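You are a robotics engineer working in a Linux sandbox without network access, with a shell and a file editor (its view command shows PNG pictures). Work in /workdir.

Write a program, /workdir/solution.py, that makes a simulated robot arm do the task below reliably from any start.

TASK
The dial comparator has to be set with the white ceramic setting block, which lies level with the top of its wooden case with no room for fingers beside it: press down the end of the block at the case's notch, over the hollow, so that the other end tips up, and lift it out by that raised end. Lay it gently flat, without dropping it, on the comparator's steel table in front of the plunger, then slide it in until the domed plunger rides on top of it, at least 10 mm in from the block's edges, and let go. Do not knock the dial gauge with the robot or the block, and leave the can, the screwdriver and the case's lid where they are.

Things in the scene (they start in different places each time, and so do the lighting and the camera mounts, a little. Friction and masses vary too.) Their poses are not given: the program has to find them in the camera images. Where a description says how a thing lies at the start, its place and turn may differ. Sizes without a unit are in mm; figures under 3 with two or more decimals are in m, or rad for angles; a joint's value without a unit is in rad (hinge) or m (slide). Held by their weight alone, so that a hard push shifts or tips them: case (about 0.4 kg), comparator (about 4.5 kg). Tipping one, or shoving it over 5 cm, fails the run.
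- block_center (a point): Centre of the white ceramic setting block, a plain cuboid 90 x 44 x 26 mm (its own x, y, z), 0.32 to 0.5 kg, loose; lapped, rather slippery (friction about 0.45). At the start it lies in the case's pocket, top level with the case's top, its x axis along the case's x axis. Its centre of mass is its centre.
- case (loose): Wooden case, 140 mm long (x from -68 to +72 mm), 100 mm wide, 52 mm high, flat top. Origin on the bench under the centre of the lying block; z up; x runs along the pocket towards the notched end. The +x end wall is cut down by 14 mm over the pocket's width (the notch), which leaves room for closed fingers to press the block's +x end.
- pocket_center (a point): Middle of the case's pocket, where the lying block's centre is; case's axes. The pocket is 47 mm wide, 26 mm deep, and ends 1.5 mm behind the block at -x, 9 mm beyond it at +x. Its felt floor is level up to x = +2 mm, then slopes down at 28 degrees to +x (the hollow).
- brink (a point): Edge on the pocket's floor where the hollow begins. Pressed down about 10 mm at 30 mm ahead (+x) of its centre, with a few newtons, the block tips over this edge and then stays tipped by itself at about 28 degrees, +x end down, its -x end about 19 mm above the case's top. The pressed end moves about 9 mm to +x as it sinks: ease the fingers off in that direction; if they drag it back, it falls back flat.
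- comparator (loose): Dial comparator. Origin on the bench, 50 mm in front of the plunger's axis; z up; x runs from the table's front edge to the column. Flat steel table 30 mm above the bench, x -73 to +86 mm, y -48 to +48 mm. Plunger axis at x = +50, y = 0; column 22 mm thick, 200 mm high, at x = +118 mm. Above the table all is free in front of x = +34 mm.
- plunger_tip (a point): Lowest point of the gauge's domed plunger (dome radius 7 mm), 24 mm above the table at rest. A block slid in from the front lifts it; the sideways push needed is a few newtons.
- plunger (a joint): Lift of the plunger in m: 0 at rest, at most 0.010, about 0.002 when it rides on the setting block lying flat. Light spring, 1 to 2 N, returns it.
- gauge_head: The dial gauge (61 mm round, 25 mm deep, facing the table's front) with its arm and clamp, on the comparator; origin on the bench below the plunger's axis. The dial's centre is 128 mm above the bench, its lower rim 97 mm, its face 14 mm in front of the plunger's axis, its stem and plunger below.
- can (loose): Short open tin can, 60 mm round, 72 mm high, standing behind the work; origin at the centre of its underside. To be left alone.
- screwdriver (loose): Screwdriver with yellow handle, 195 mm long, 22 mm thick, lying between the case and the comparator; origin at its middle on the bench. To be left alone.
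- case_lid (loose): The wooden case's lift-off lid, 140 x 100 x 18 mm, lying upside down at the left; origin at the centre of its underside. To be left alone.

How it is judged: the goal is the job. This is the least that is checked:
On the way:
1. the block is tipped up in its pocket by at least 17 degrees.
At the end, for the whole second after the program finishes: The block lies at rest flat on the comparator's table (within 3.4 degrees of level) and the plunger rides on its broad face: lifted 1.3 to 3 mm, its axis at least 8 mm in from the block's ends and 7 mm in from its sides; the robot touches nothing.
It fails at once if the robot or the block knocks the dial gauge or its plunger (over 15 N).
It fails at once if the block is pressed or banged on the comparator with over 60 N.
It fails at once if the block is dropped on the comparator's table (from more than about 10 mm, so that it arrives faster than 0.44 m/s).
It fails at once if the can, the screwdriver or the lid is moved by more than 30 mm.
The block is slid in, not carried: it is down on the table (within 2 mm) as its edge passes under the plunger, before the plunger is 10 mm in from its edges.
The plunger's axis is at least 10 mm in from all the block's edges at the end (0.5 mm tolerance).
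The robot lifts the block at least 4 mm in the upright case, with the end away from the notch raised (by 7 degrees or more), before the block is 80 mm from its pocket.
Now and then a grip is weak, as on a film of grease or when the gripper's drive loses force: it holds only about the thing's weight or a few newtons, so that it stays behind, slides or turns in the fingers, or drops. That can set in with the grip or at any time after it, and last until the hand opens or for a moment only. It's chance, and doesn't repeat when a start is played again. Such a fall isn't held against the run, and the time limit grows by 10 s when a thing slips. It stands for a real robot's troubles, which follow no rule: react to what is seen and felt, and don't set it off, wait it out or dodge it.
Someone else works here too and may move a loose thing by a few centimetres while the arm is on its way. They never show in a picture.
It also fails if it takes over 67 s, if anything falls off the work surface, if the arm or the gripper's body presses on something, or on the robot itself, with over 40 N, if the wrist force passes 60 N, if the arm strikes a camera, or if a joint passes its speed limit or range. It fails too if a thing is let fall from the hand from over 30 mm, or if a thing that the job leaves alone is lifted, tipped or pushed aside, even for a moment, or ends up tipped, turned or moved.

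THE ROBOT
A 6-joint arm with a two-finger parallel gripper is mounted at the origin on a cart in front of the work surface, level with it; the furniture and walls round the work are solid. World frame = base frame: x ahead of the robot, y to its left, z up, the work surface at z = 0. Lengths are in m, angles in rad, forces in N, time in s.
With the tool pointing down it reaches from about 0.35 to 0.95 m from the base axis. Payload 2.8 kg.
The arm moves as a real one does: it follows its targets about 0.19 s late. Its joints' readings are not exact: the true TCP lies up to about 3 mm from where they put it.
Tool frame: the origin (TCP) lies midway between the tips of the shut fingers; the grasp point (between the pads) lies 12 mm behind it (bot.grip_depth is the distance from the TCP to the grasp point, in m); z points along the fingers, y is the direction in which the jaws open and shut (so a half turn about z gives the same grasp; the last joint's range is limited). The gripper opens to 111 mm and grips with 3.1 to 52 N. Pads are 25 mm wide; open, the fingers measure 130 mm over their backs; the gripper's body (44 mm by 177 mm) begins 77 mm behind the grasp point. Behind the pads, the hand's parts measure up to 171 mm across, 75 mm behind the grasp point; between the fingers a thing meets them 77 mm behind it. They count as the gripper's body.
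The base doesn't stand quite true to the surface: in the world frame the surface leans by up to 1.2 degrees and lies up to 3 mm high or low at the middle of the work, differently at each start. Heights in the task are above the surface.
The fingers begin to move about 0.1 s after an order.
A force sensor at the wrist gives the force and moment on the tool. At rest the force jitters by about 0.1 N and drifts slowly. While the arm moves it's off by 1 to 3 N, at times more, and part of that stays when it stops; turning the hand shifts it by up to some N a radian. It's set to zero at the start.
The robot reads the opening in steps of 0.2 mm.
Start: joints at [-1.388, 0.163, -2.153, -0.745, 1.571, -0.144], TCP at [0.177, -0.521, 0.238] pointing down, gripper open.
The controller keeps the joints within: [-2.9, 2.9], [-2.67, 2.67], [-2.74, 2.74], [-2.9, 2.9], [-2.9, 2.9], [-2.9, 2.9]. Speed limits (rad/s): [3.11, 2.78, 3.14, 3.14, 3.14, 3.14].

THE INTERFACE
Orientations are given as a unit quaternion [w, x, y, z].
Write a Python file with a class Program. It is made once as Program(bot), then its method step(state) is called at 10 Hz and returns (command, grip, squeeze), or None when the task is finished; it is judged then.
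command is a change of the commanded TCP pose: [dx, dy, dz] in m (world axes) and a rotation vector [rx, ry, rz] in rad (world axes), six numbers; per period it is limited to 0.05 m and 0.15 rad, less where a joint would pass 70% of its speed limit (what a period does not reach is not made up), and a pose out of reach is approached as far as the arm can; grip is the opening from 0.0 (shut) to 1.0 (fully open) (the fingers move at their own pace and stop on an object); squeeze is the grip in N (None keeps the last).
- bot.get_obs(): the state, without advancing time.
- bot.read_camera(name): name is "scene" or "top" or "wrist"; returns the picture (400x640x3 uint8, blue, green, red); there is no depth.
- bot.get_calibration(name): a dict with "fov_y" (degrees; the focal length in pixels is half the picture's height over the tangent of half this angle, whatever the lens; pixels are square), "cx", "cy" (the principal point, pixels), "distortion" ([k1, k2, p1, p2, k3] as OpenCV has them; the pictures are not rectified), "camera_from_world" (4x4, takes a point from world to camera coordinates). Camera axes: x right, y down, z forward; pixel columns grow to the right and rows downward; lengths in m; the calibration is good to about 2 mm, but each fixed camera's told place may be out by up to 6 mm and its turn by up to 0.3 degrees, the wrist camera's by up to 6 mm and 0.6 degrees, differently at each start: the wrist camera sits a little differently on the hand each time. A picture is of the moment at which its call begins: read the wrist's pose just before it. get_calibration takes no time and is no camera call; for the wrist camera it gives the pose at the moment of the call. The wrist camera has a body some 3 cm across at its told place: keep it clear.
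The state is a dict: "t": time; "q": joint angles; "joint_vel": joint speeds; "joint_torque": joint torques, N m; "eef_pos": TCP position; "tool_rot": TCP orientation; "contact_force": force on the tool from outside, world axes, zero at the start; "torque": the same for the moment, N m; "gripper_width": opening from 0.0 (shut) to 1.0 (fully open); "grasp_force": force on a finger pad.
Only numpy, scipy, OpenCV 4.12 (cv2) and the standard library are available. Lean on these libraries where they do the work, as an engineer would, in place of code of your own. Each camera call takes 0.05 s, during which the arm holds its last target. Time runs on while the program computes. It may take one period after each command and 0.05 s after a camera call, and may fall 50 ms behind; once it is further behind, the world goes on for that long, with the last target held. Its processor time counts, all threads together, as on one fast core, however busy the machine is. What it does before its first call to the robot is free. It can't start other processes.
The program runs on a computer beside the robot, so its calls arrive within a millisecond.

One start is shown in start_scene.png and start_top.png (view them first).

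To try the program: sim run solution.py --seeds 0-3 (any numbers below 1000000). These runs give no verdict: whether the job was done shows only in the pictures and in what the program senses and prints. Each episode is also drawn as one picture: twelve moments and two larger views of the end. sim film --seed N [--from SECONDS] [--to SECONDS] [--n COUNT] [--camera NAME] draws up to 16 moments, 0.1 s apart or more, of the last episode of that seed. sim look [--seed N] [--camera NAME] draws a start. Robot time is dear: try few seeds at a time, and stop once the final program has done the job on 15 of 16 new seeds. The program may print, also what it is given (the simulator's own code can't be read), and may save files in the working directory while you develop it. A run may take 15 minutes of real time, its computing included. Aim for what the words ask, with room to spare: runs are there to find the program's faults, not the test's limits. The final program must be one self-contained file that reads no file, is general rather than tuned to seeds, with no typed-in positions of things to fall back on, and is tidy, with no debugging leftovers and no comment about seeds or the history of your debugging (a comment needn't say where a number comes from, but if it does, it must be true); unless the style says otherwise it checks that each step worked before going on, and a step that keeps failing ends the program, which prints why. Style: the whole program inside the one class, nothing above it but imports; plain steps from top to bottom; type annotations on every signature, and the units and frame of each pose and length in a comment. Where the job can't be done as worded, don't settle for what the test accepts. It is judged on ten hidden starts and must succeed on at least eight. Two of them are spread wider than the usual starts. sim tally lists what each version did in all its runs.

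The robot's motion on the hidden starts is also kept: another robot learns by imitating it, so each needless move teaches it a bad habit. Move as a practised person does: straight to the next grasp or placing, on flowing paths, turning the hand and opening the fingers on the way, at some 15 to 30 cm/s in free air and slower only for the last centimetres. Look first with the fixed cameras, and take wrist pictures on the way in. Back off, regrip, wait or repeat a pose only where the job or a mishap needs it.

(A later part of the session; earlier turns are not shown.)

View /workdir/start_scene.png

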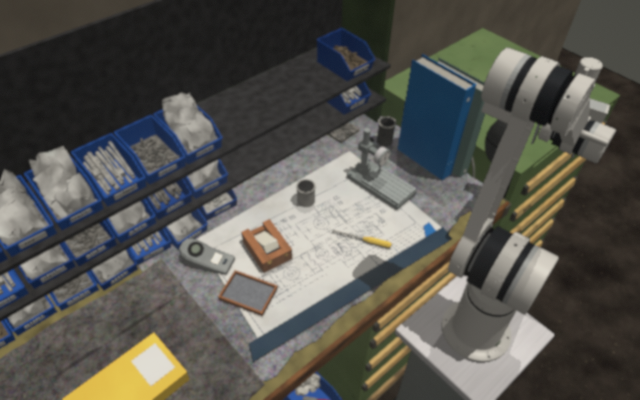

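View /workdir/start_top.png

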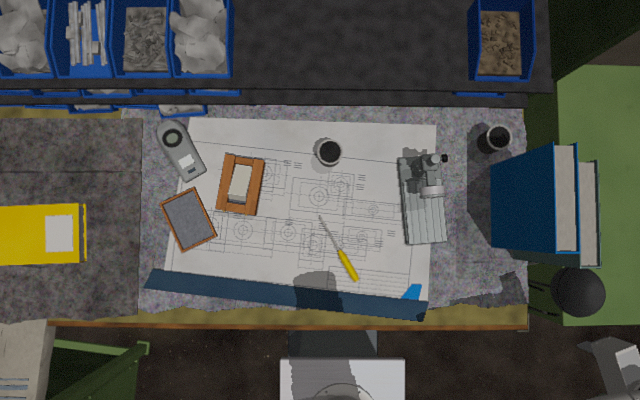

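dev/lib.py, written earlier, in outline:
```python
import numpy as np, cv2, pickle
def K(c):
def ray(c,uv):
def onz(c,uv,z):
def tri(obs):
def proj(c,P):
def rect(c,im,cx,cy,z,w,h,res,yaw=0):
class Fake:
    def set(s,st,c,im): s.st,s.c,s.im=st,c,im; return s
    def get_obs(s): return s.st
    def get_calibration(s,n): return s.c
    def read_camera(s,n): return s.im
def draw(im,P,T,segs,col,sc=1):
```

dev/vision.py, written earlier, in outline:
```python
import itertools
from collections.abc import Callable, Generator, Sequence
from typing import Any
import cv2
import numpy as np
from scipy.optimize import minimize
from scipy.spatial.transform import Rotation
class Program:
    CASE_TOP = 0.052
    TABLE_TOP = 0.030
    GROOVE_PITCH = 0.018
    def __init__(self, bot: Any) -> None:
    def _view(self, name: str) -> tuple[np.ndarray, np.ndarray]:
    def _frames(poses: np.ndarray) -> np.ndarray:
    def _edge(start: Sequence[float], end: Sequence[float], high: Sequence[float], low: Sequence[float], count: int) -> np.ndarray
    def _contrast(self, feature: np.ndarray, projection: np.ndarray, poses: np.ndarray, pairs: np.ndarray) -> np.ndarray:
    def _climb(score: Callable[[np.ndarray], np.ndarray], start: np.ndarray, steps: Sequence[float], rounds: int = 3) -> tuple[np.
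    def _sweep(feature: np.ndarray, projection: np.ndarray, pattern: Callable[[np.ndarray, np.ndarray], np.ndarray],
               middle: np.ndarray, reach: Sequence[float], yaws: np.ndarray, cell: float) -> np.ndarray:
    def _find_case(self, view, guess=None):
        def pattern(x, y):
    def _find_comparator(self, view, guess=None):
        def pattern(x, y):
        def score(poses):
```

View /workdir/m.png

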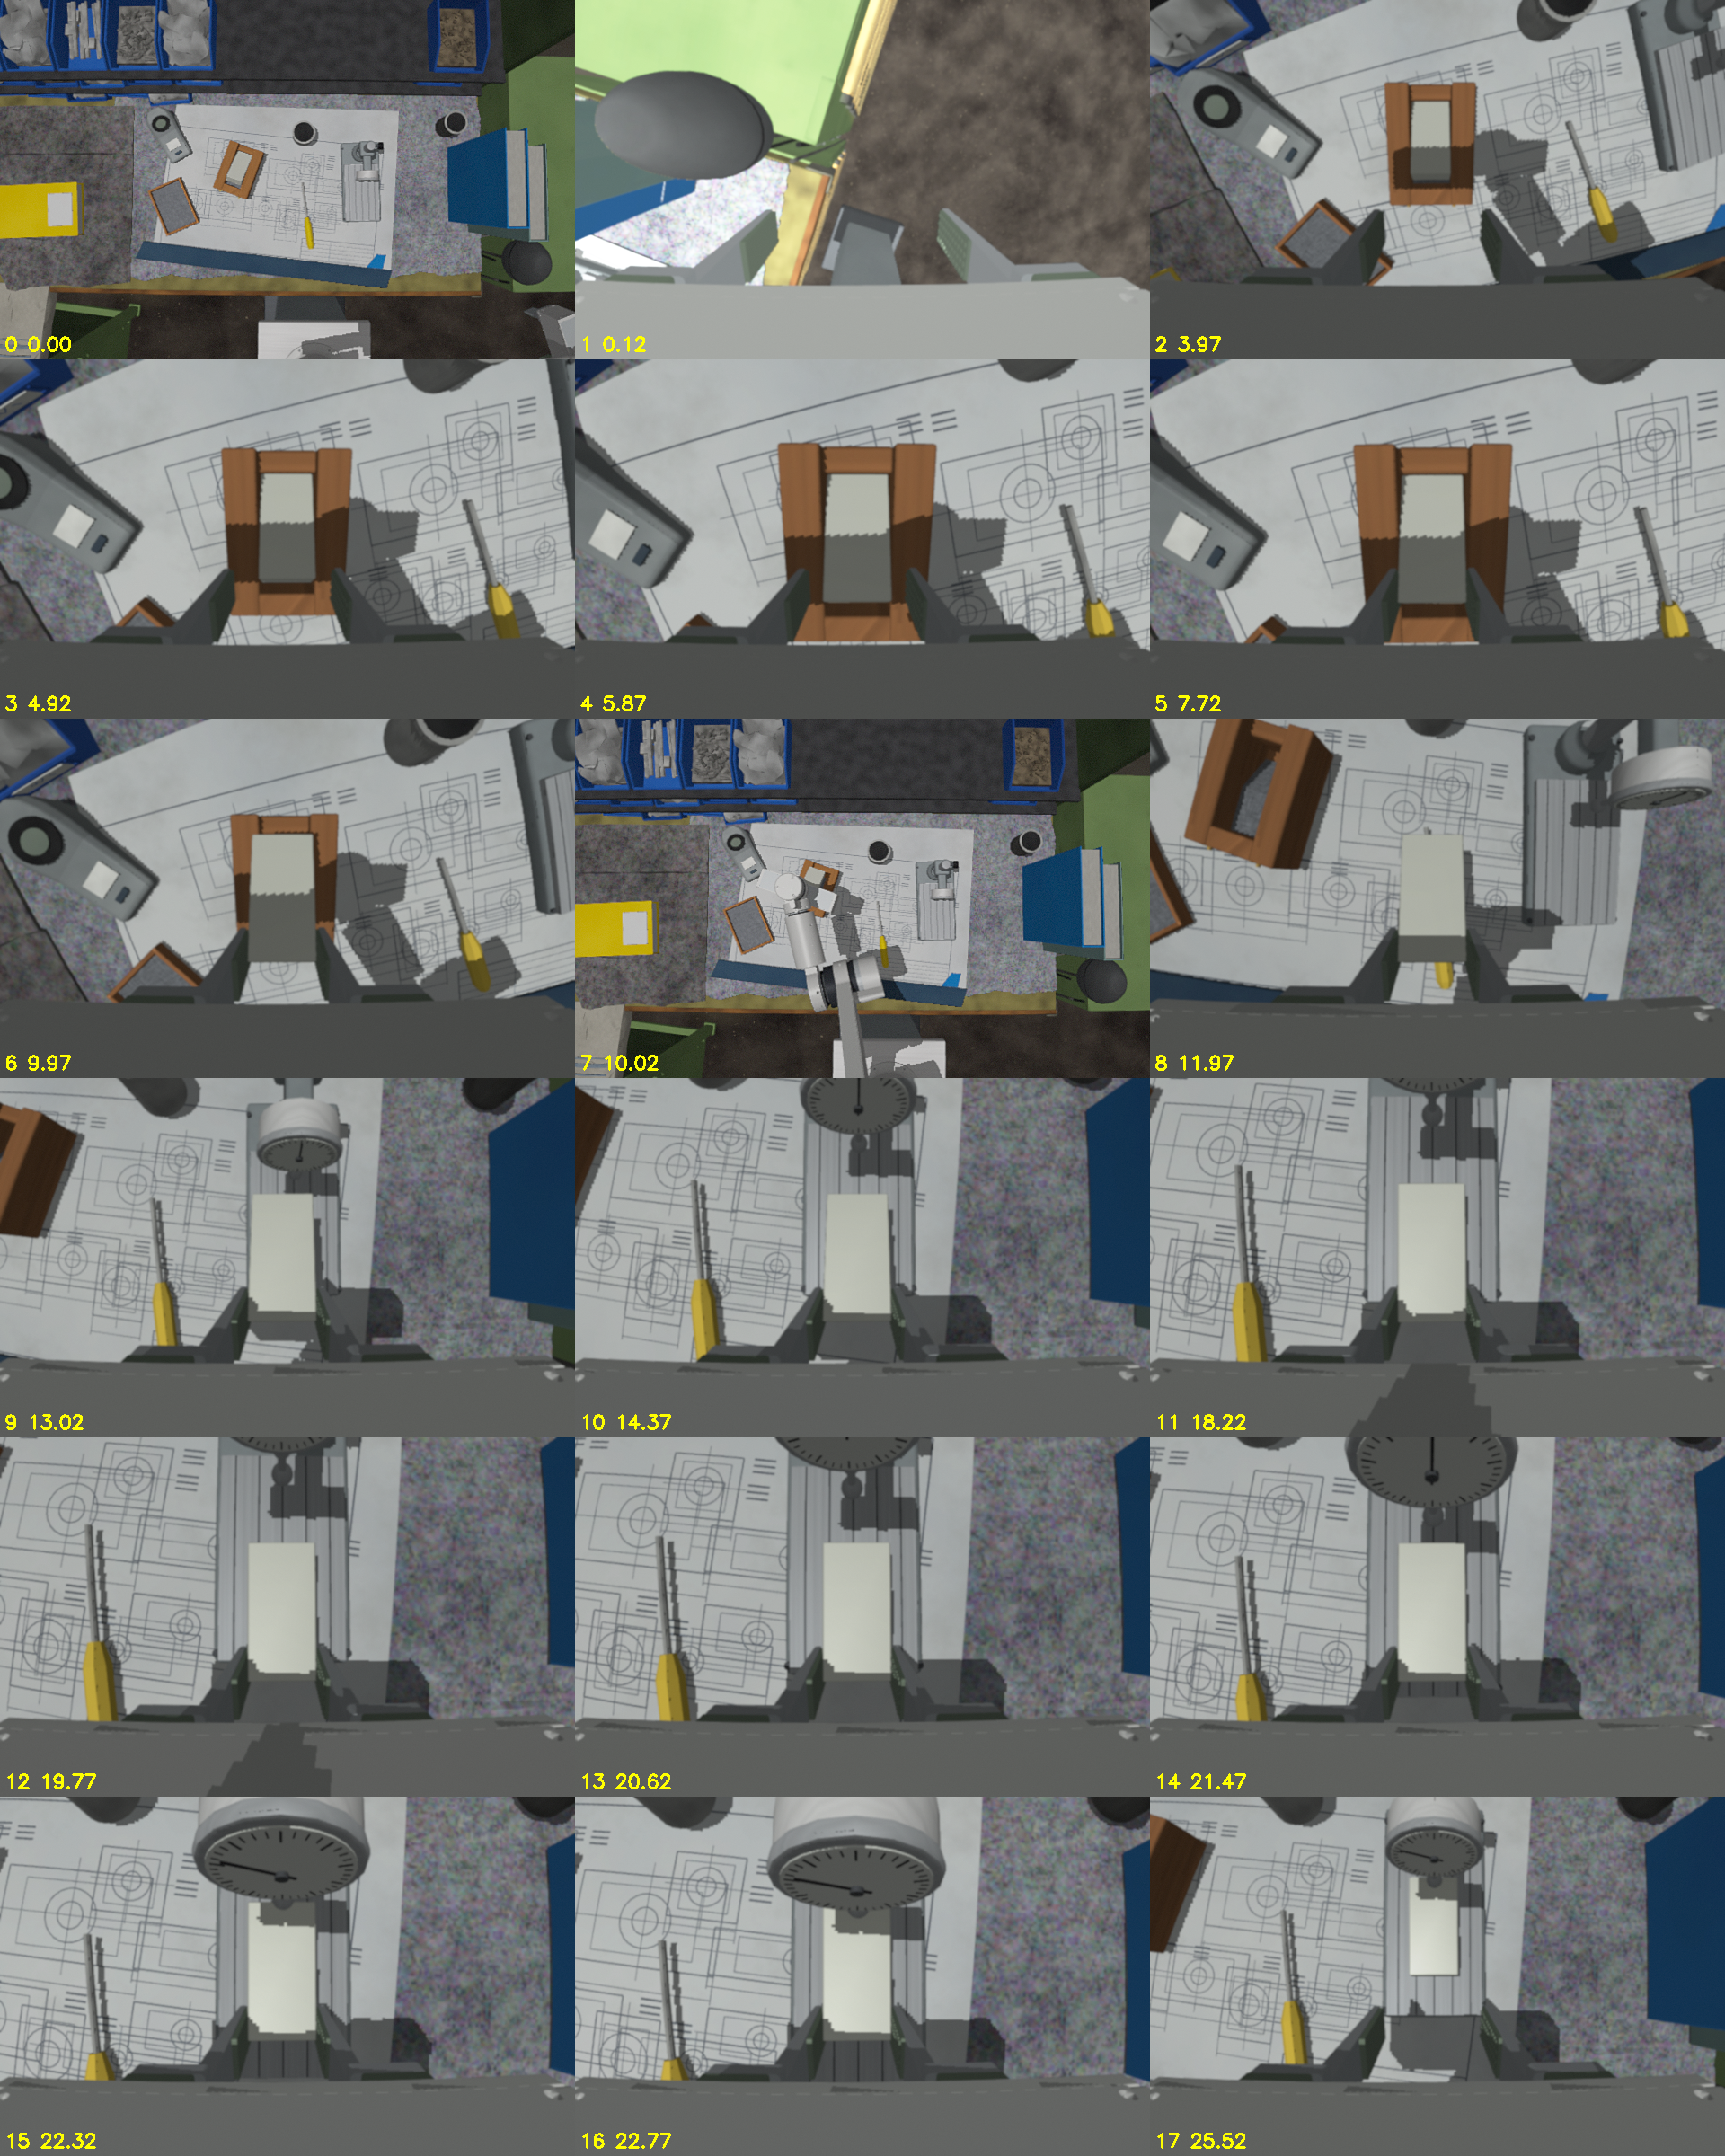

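```bash
cd /workdir; cat > dev/t2.py <<'E'
from lib import *
log,p=pickle.load(open('data/r0.pkl','rb'))
T=[]
ims=[p[i][3] for i in (2,8,10,17)]+[cv2.resize(cv2.imread(f'looks/top{s}.png')[100:300,180:500],None,fx=2,fy=2) for s in (20,23,25,17)]
for im in ims:
    L=np.log(cv2.GaussianBlur(im.astype('f'),(0,0),1.3)+3)
    a=(L[...,2]+L[...,1])/2-L[...,0]; b=L[...,1]-L[...,2]
    T.append(np.hstack([im]+[cv2.applyColorMap(np.clip(128+x*900,0,255).astype('uint8'),cv2.COLORMAP_JET) for x in (a,b)]))
cv2.imwrite('m.png',cv2.resize(np.vstack(T),None,fx=.7,fy=.7,interpolation=cv2.INTER_AREA))
cv2.imwrite('m2.png',np.hstack([cv2.resize(p[i][3][0:200,220:420],None,fx=3,fy=3,interpolation=cv2.INTER_CUBIC) for i in (10,15,17)]))
E
python3 dev/t2.py
```

View /workdir/m.png

View /workdir/m2.png

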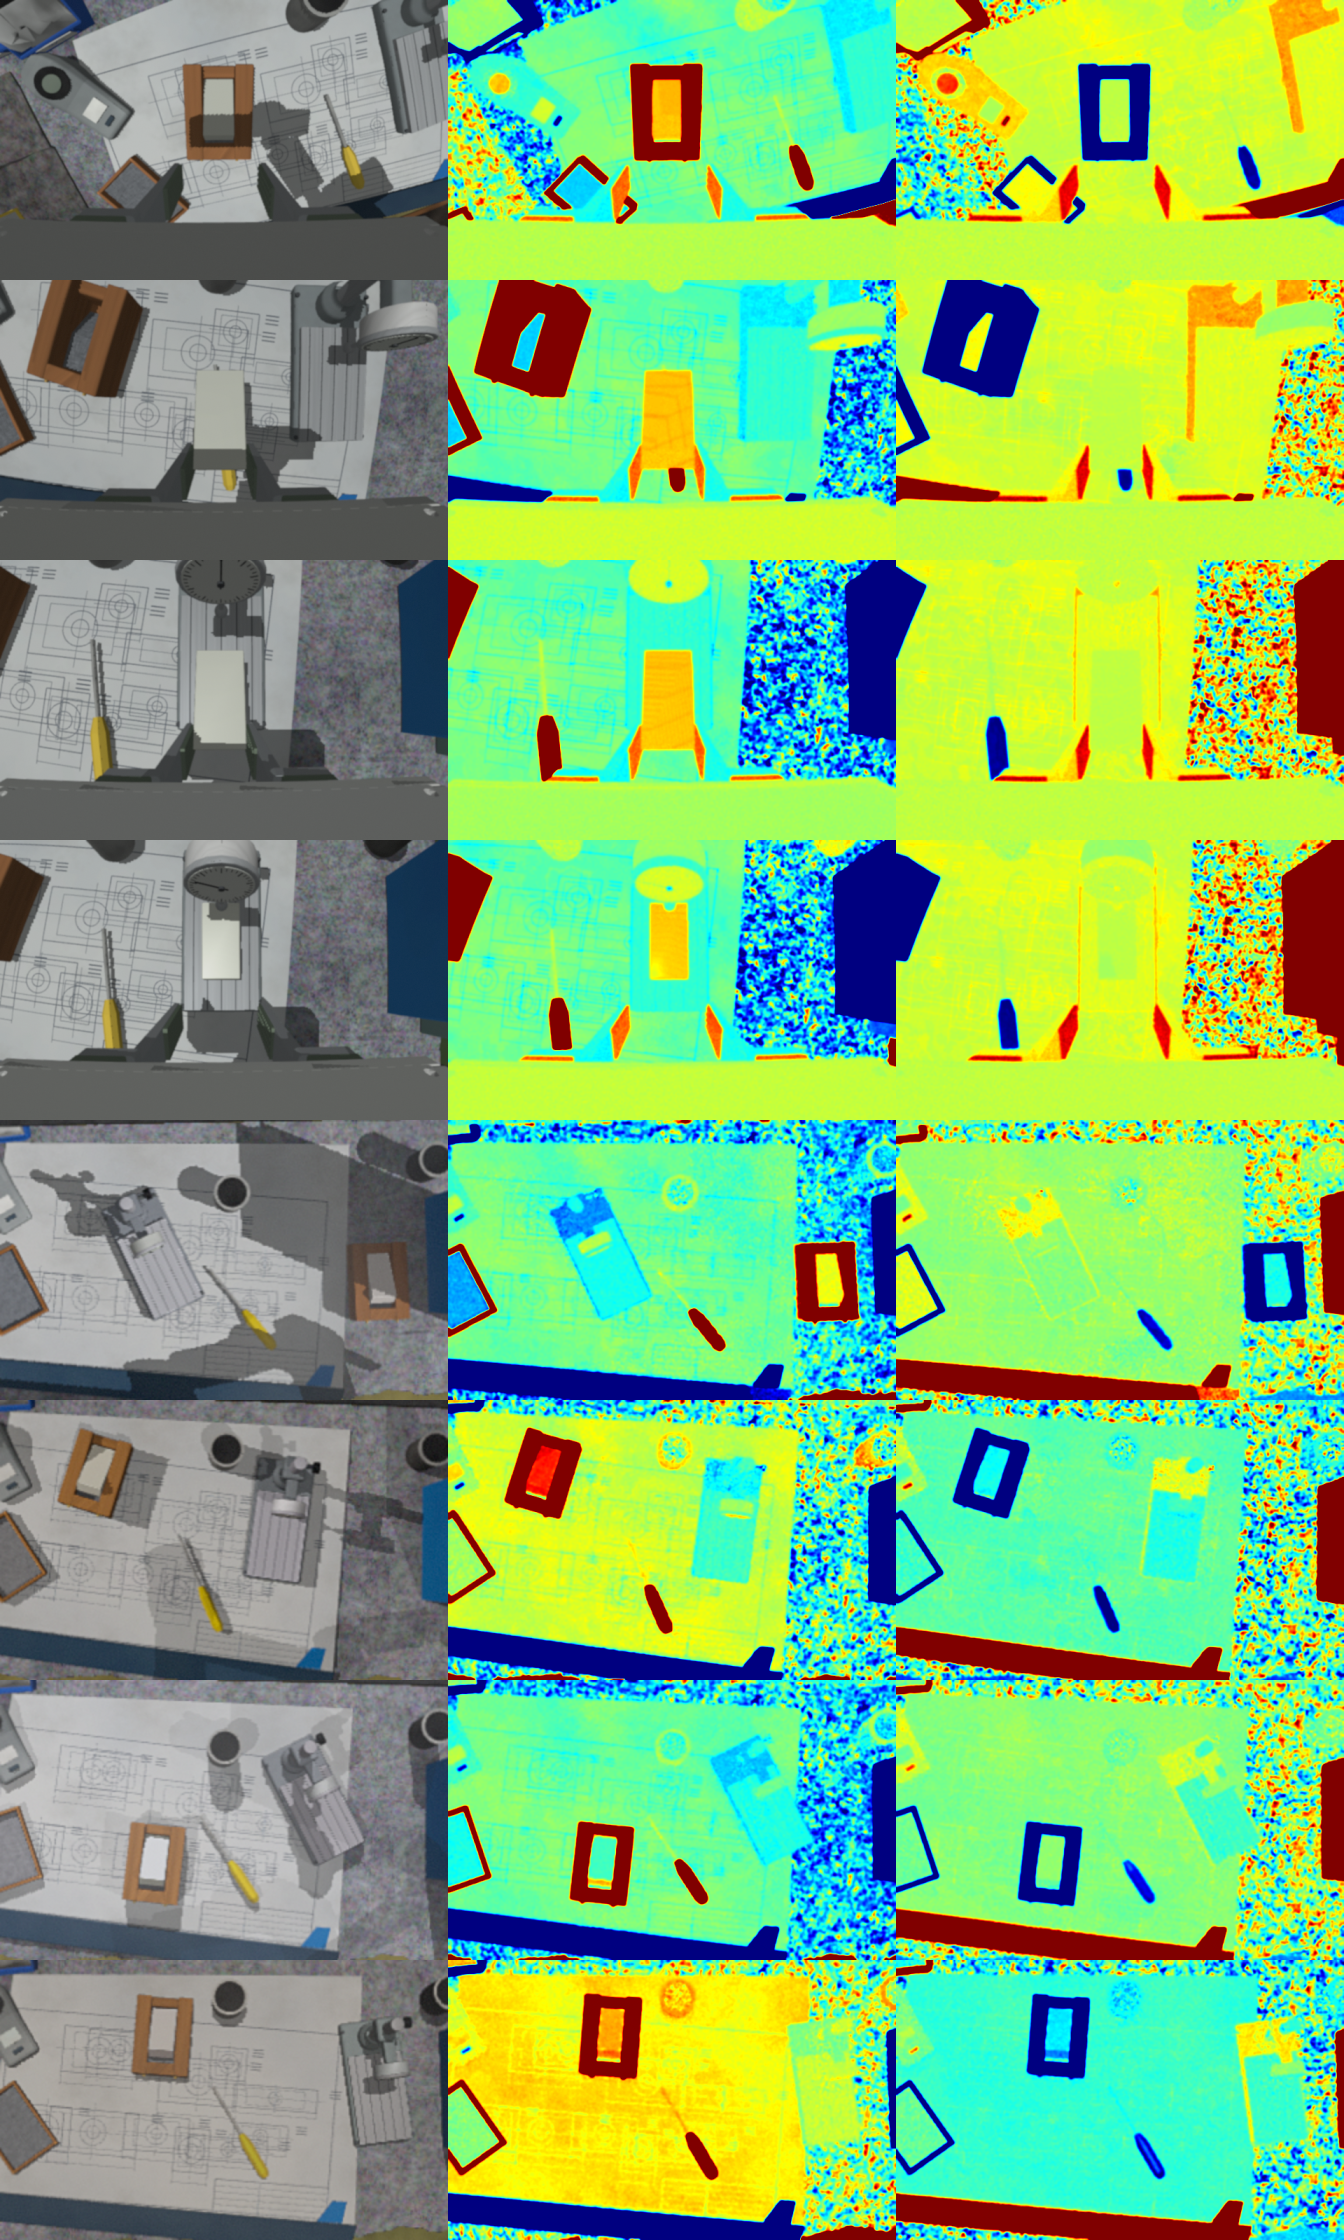

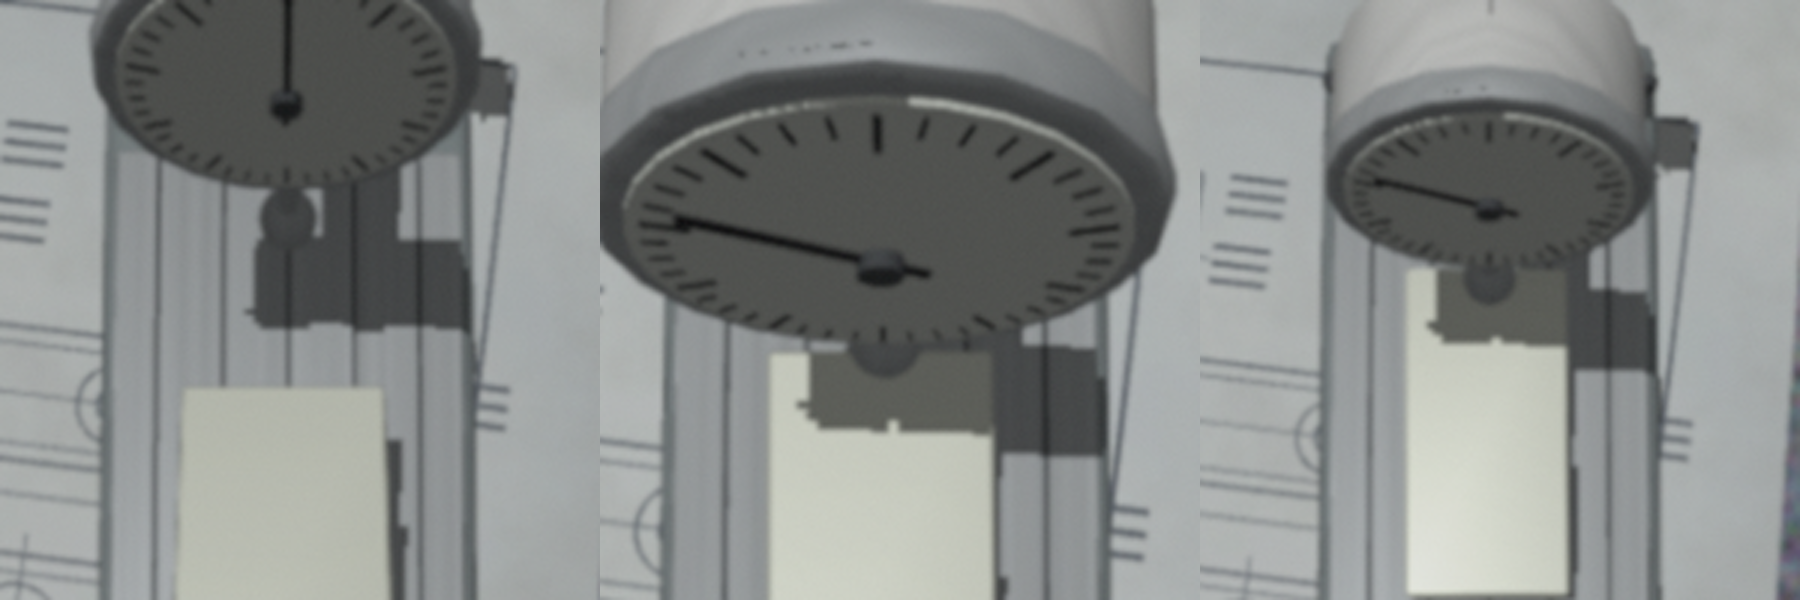

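```bash
cd /workdir; cat > dev/t3.py <<'E'
from lib import *
from vision import Program
log,p=pickle.load(open('data/r0.pkl','rb'))
f=Fake();g=Program(f);f.set(*p[1][1:]);g._calibrate_wrist()
print(g.mount_error)
T=[]
for dz in (1,0):
  g.mount_error[2]*=dz
  R=[]
  for i in (8,9,10,14,17):
    f.set(*p[i][1:]);v=g._view('wrist');k,q=g._find_comparator(v,np.array([.51,-.132,0,.027]));print(i,k,q,g.parts)
    F=g._frames(np.array([.51,-.132,-.003 if dz else .001,.027]))
    A=np.array([[0,0,.036],[-.0002,0,.04],[0,-.0002,.168],[0,0,1]])
    im=cv2.warpPerspective(v[0],v[1]@F@A,(400,400),flags=cv2.WARP_INVERSE_MAP|cv2.INTER_CUBIC)
    im=np.clip(im*1.6,0,255).astype('uint8')
    for r in (100,125,152):cv2.circle(im,(200,200),r,(0,0,255),1)
    R.append(im)
  T.append(np.hstack(R))
cv2.imwrite('m.png',np.vstack(T))
E
python3 dev/t3.py
```

View /workdir/m.png

```text
[ 0.0026 -0.0011  0.0037]
8 [ 0.5095 -0.1312 -0.0015  0.027 ] 1.011526310443878 [[0.7763 0.0141 0.     0.7373]]
9 [ 0.491  -0.1319 -0.0038  0.027 ] 0.7657827332615852 [[ 0.203   0.5772  0.     -0.048 ]]
10 [ 0.5105 -0.1318 -0.0038  0.027 ] 1.1731353044509887 [[0.4783 0.4202 0.     0.9156]]
14 [ 0.5125 -0.1317 -0.0053  0.027 ] 0.9036821901798249 [[0.3358 0.2938 0.     0.9136]]
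17 [ 0.511  -0.1315 -0.0045  0.0296] 1.2966452300548554 [[0.459  0.6073 0.     0.7678]]
8 [ 0.5115 -0.1344 -0.0037  0.0294] 1.1515277206897736 [[0.7937 0.1409 0.     0.7231]]
9 [ 0.4885 -0.0996 -0.0037  0.0843] 0.2903322264552116 [[-0.0377  0.2296  0.      0.328 ]]
10 [ 0.5095 -0.1318  0.      0.0271] 1.1737643241882325 [[0.4788 0.4195 0.     0.9182]]
14 [ 0.5115 -0.1316 -0.0015  0.0269] 0.9019406616687775 [[0.3398 0.2925 0.     0.899 ]]
17 [ 0.51   -0.1315 -0.0008  0.0296] 1.2954114854335785 [[0.4619 0.6048 0.     0.7625]]
```

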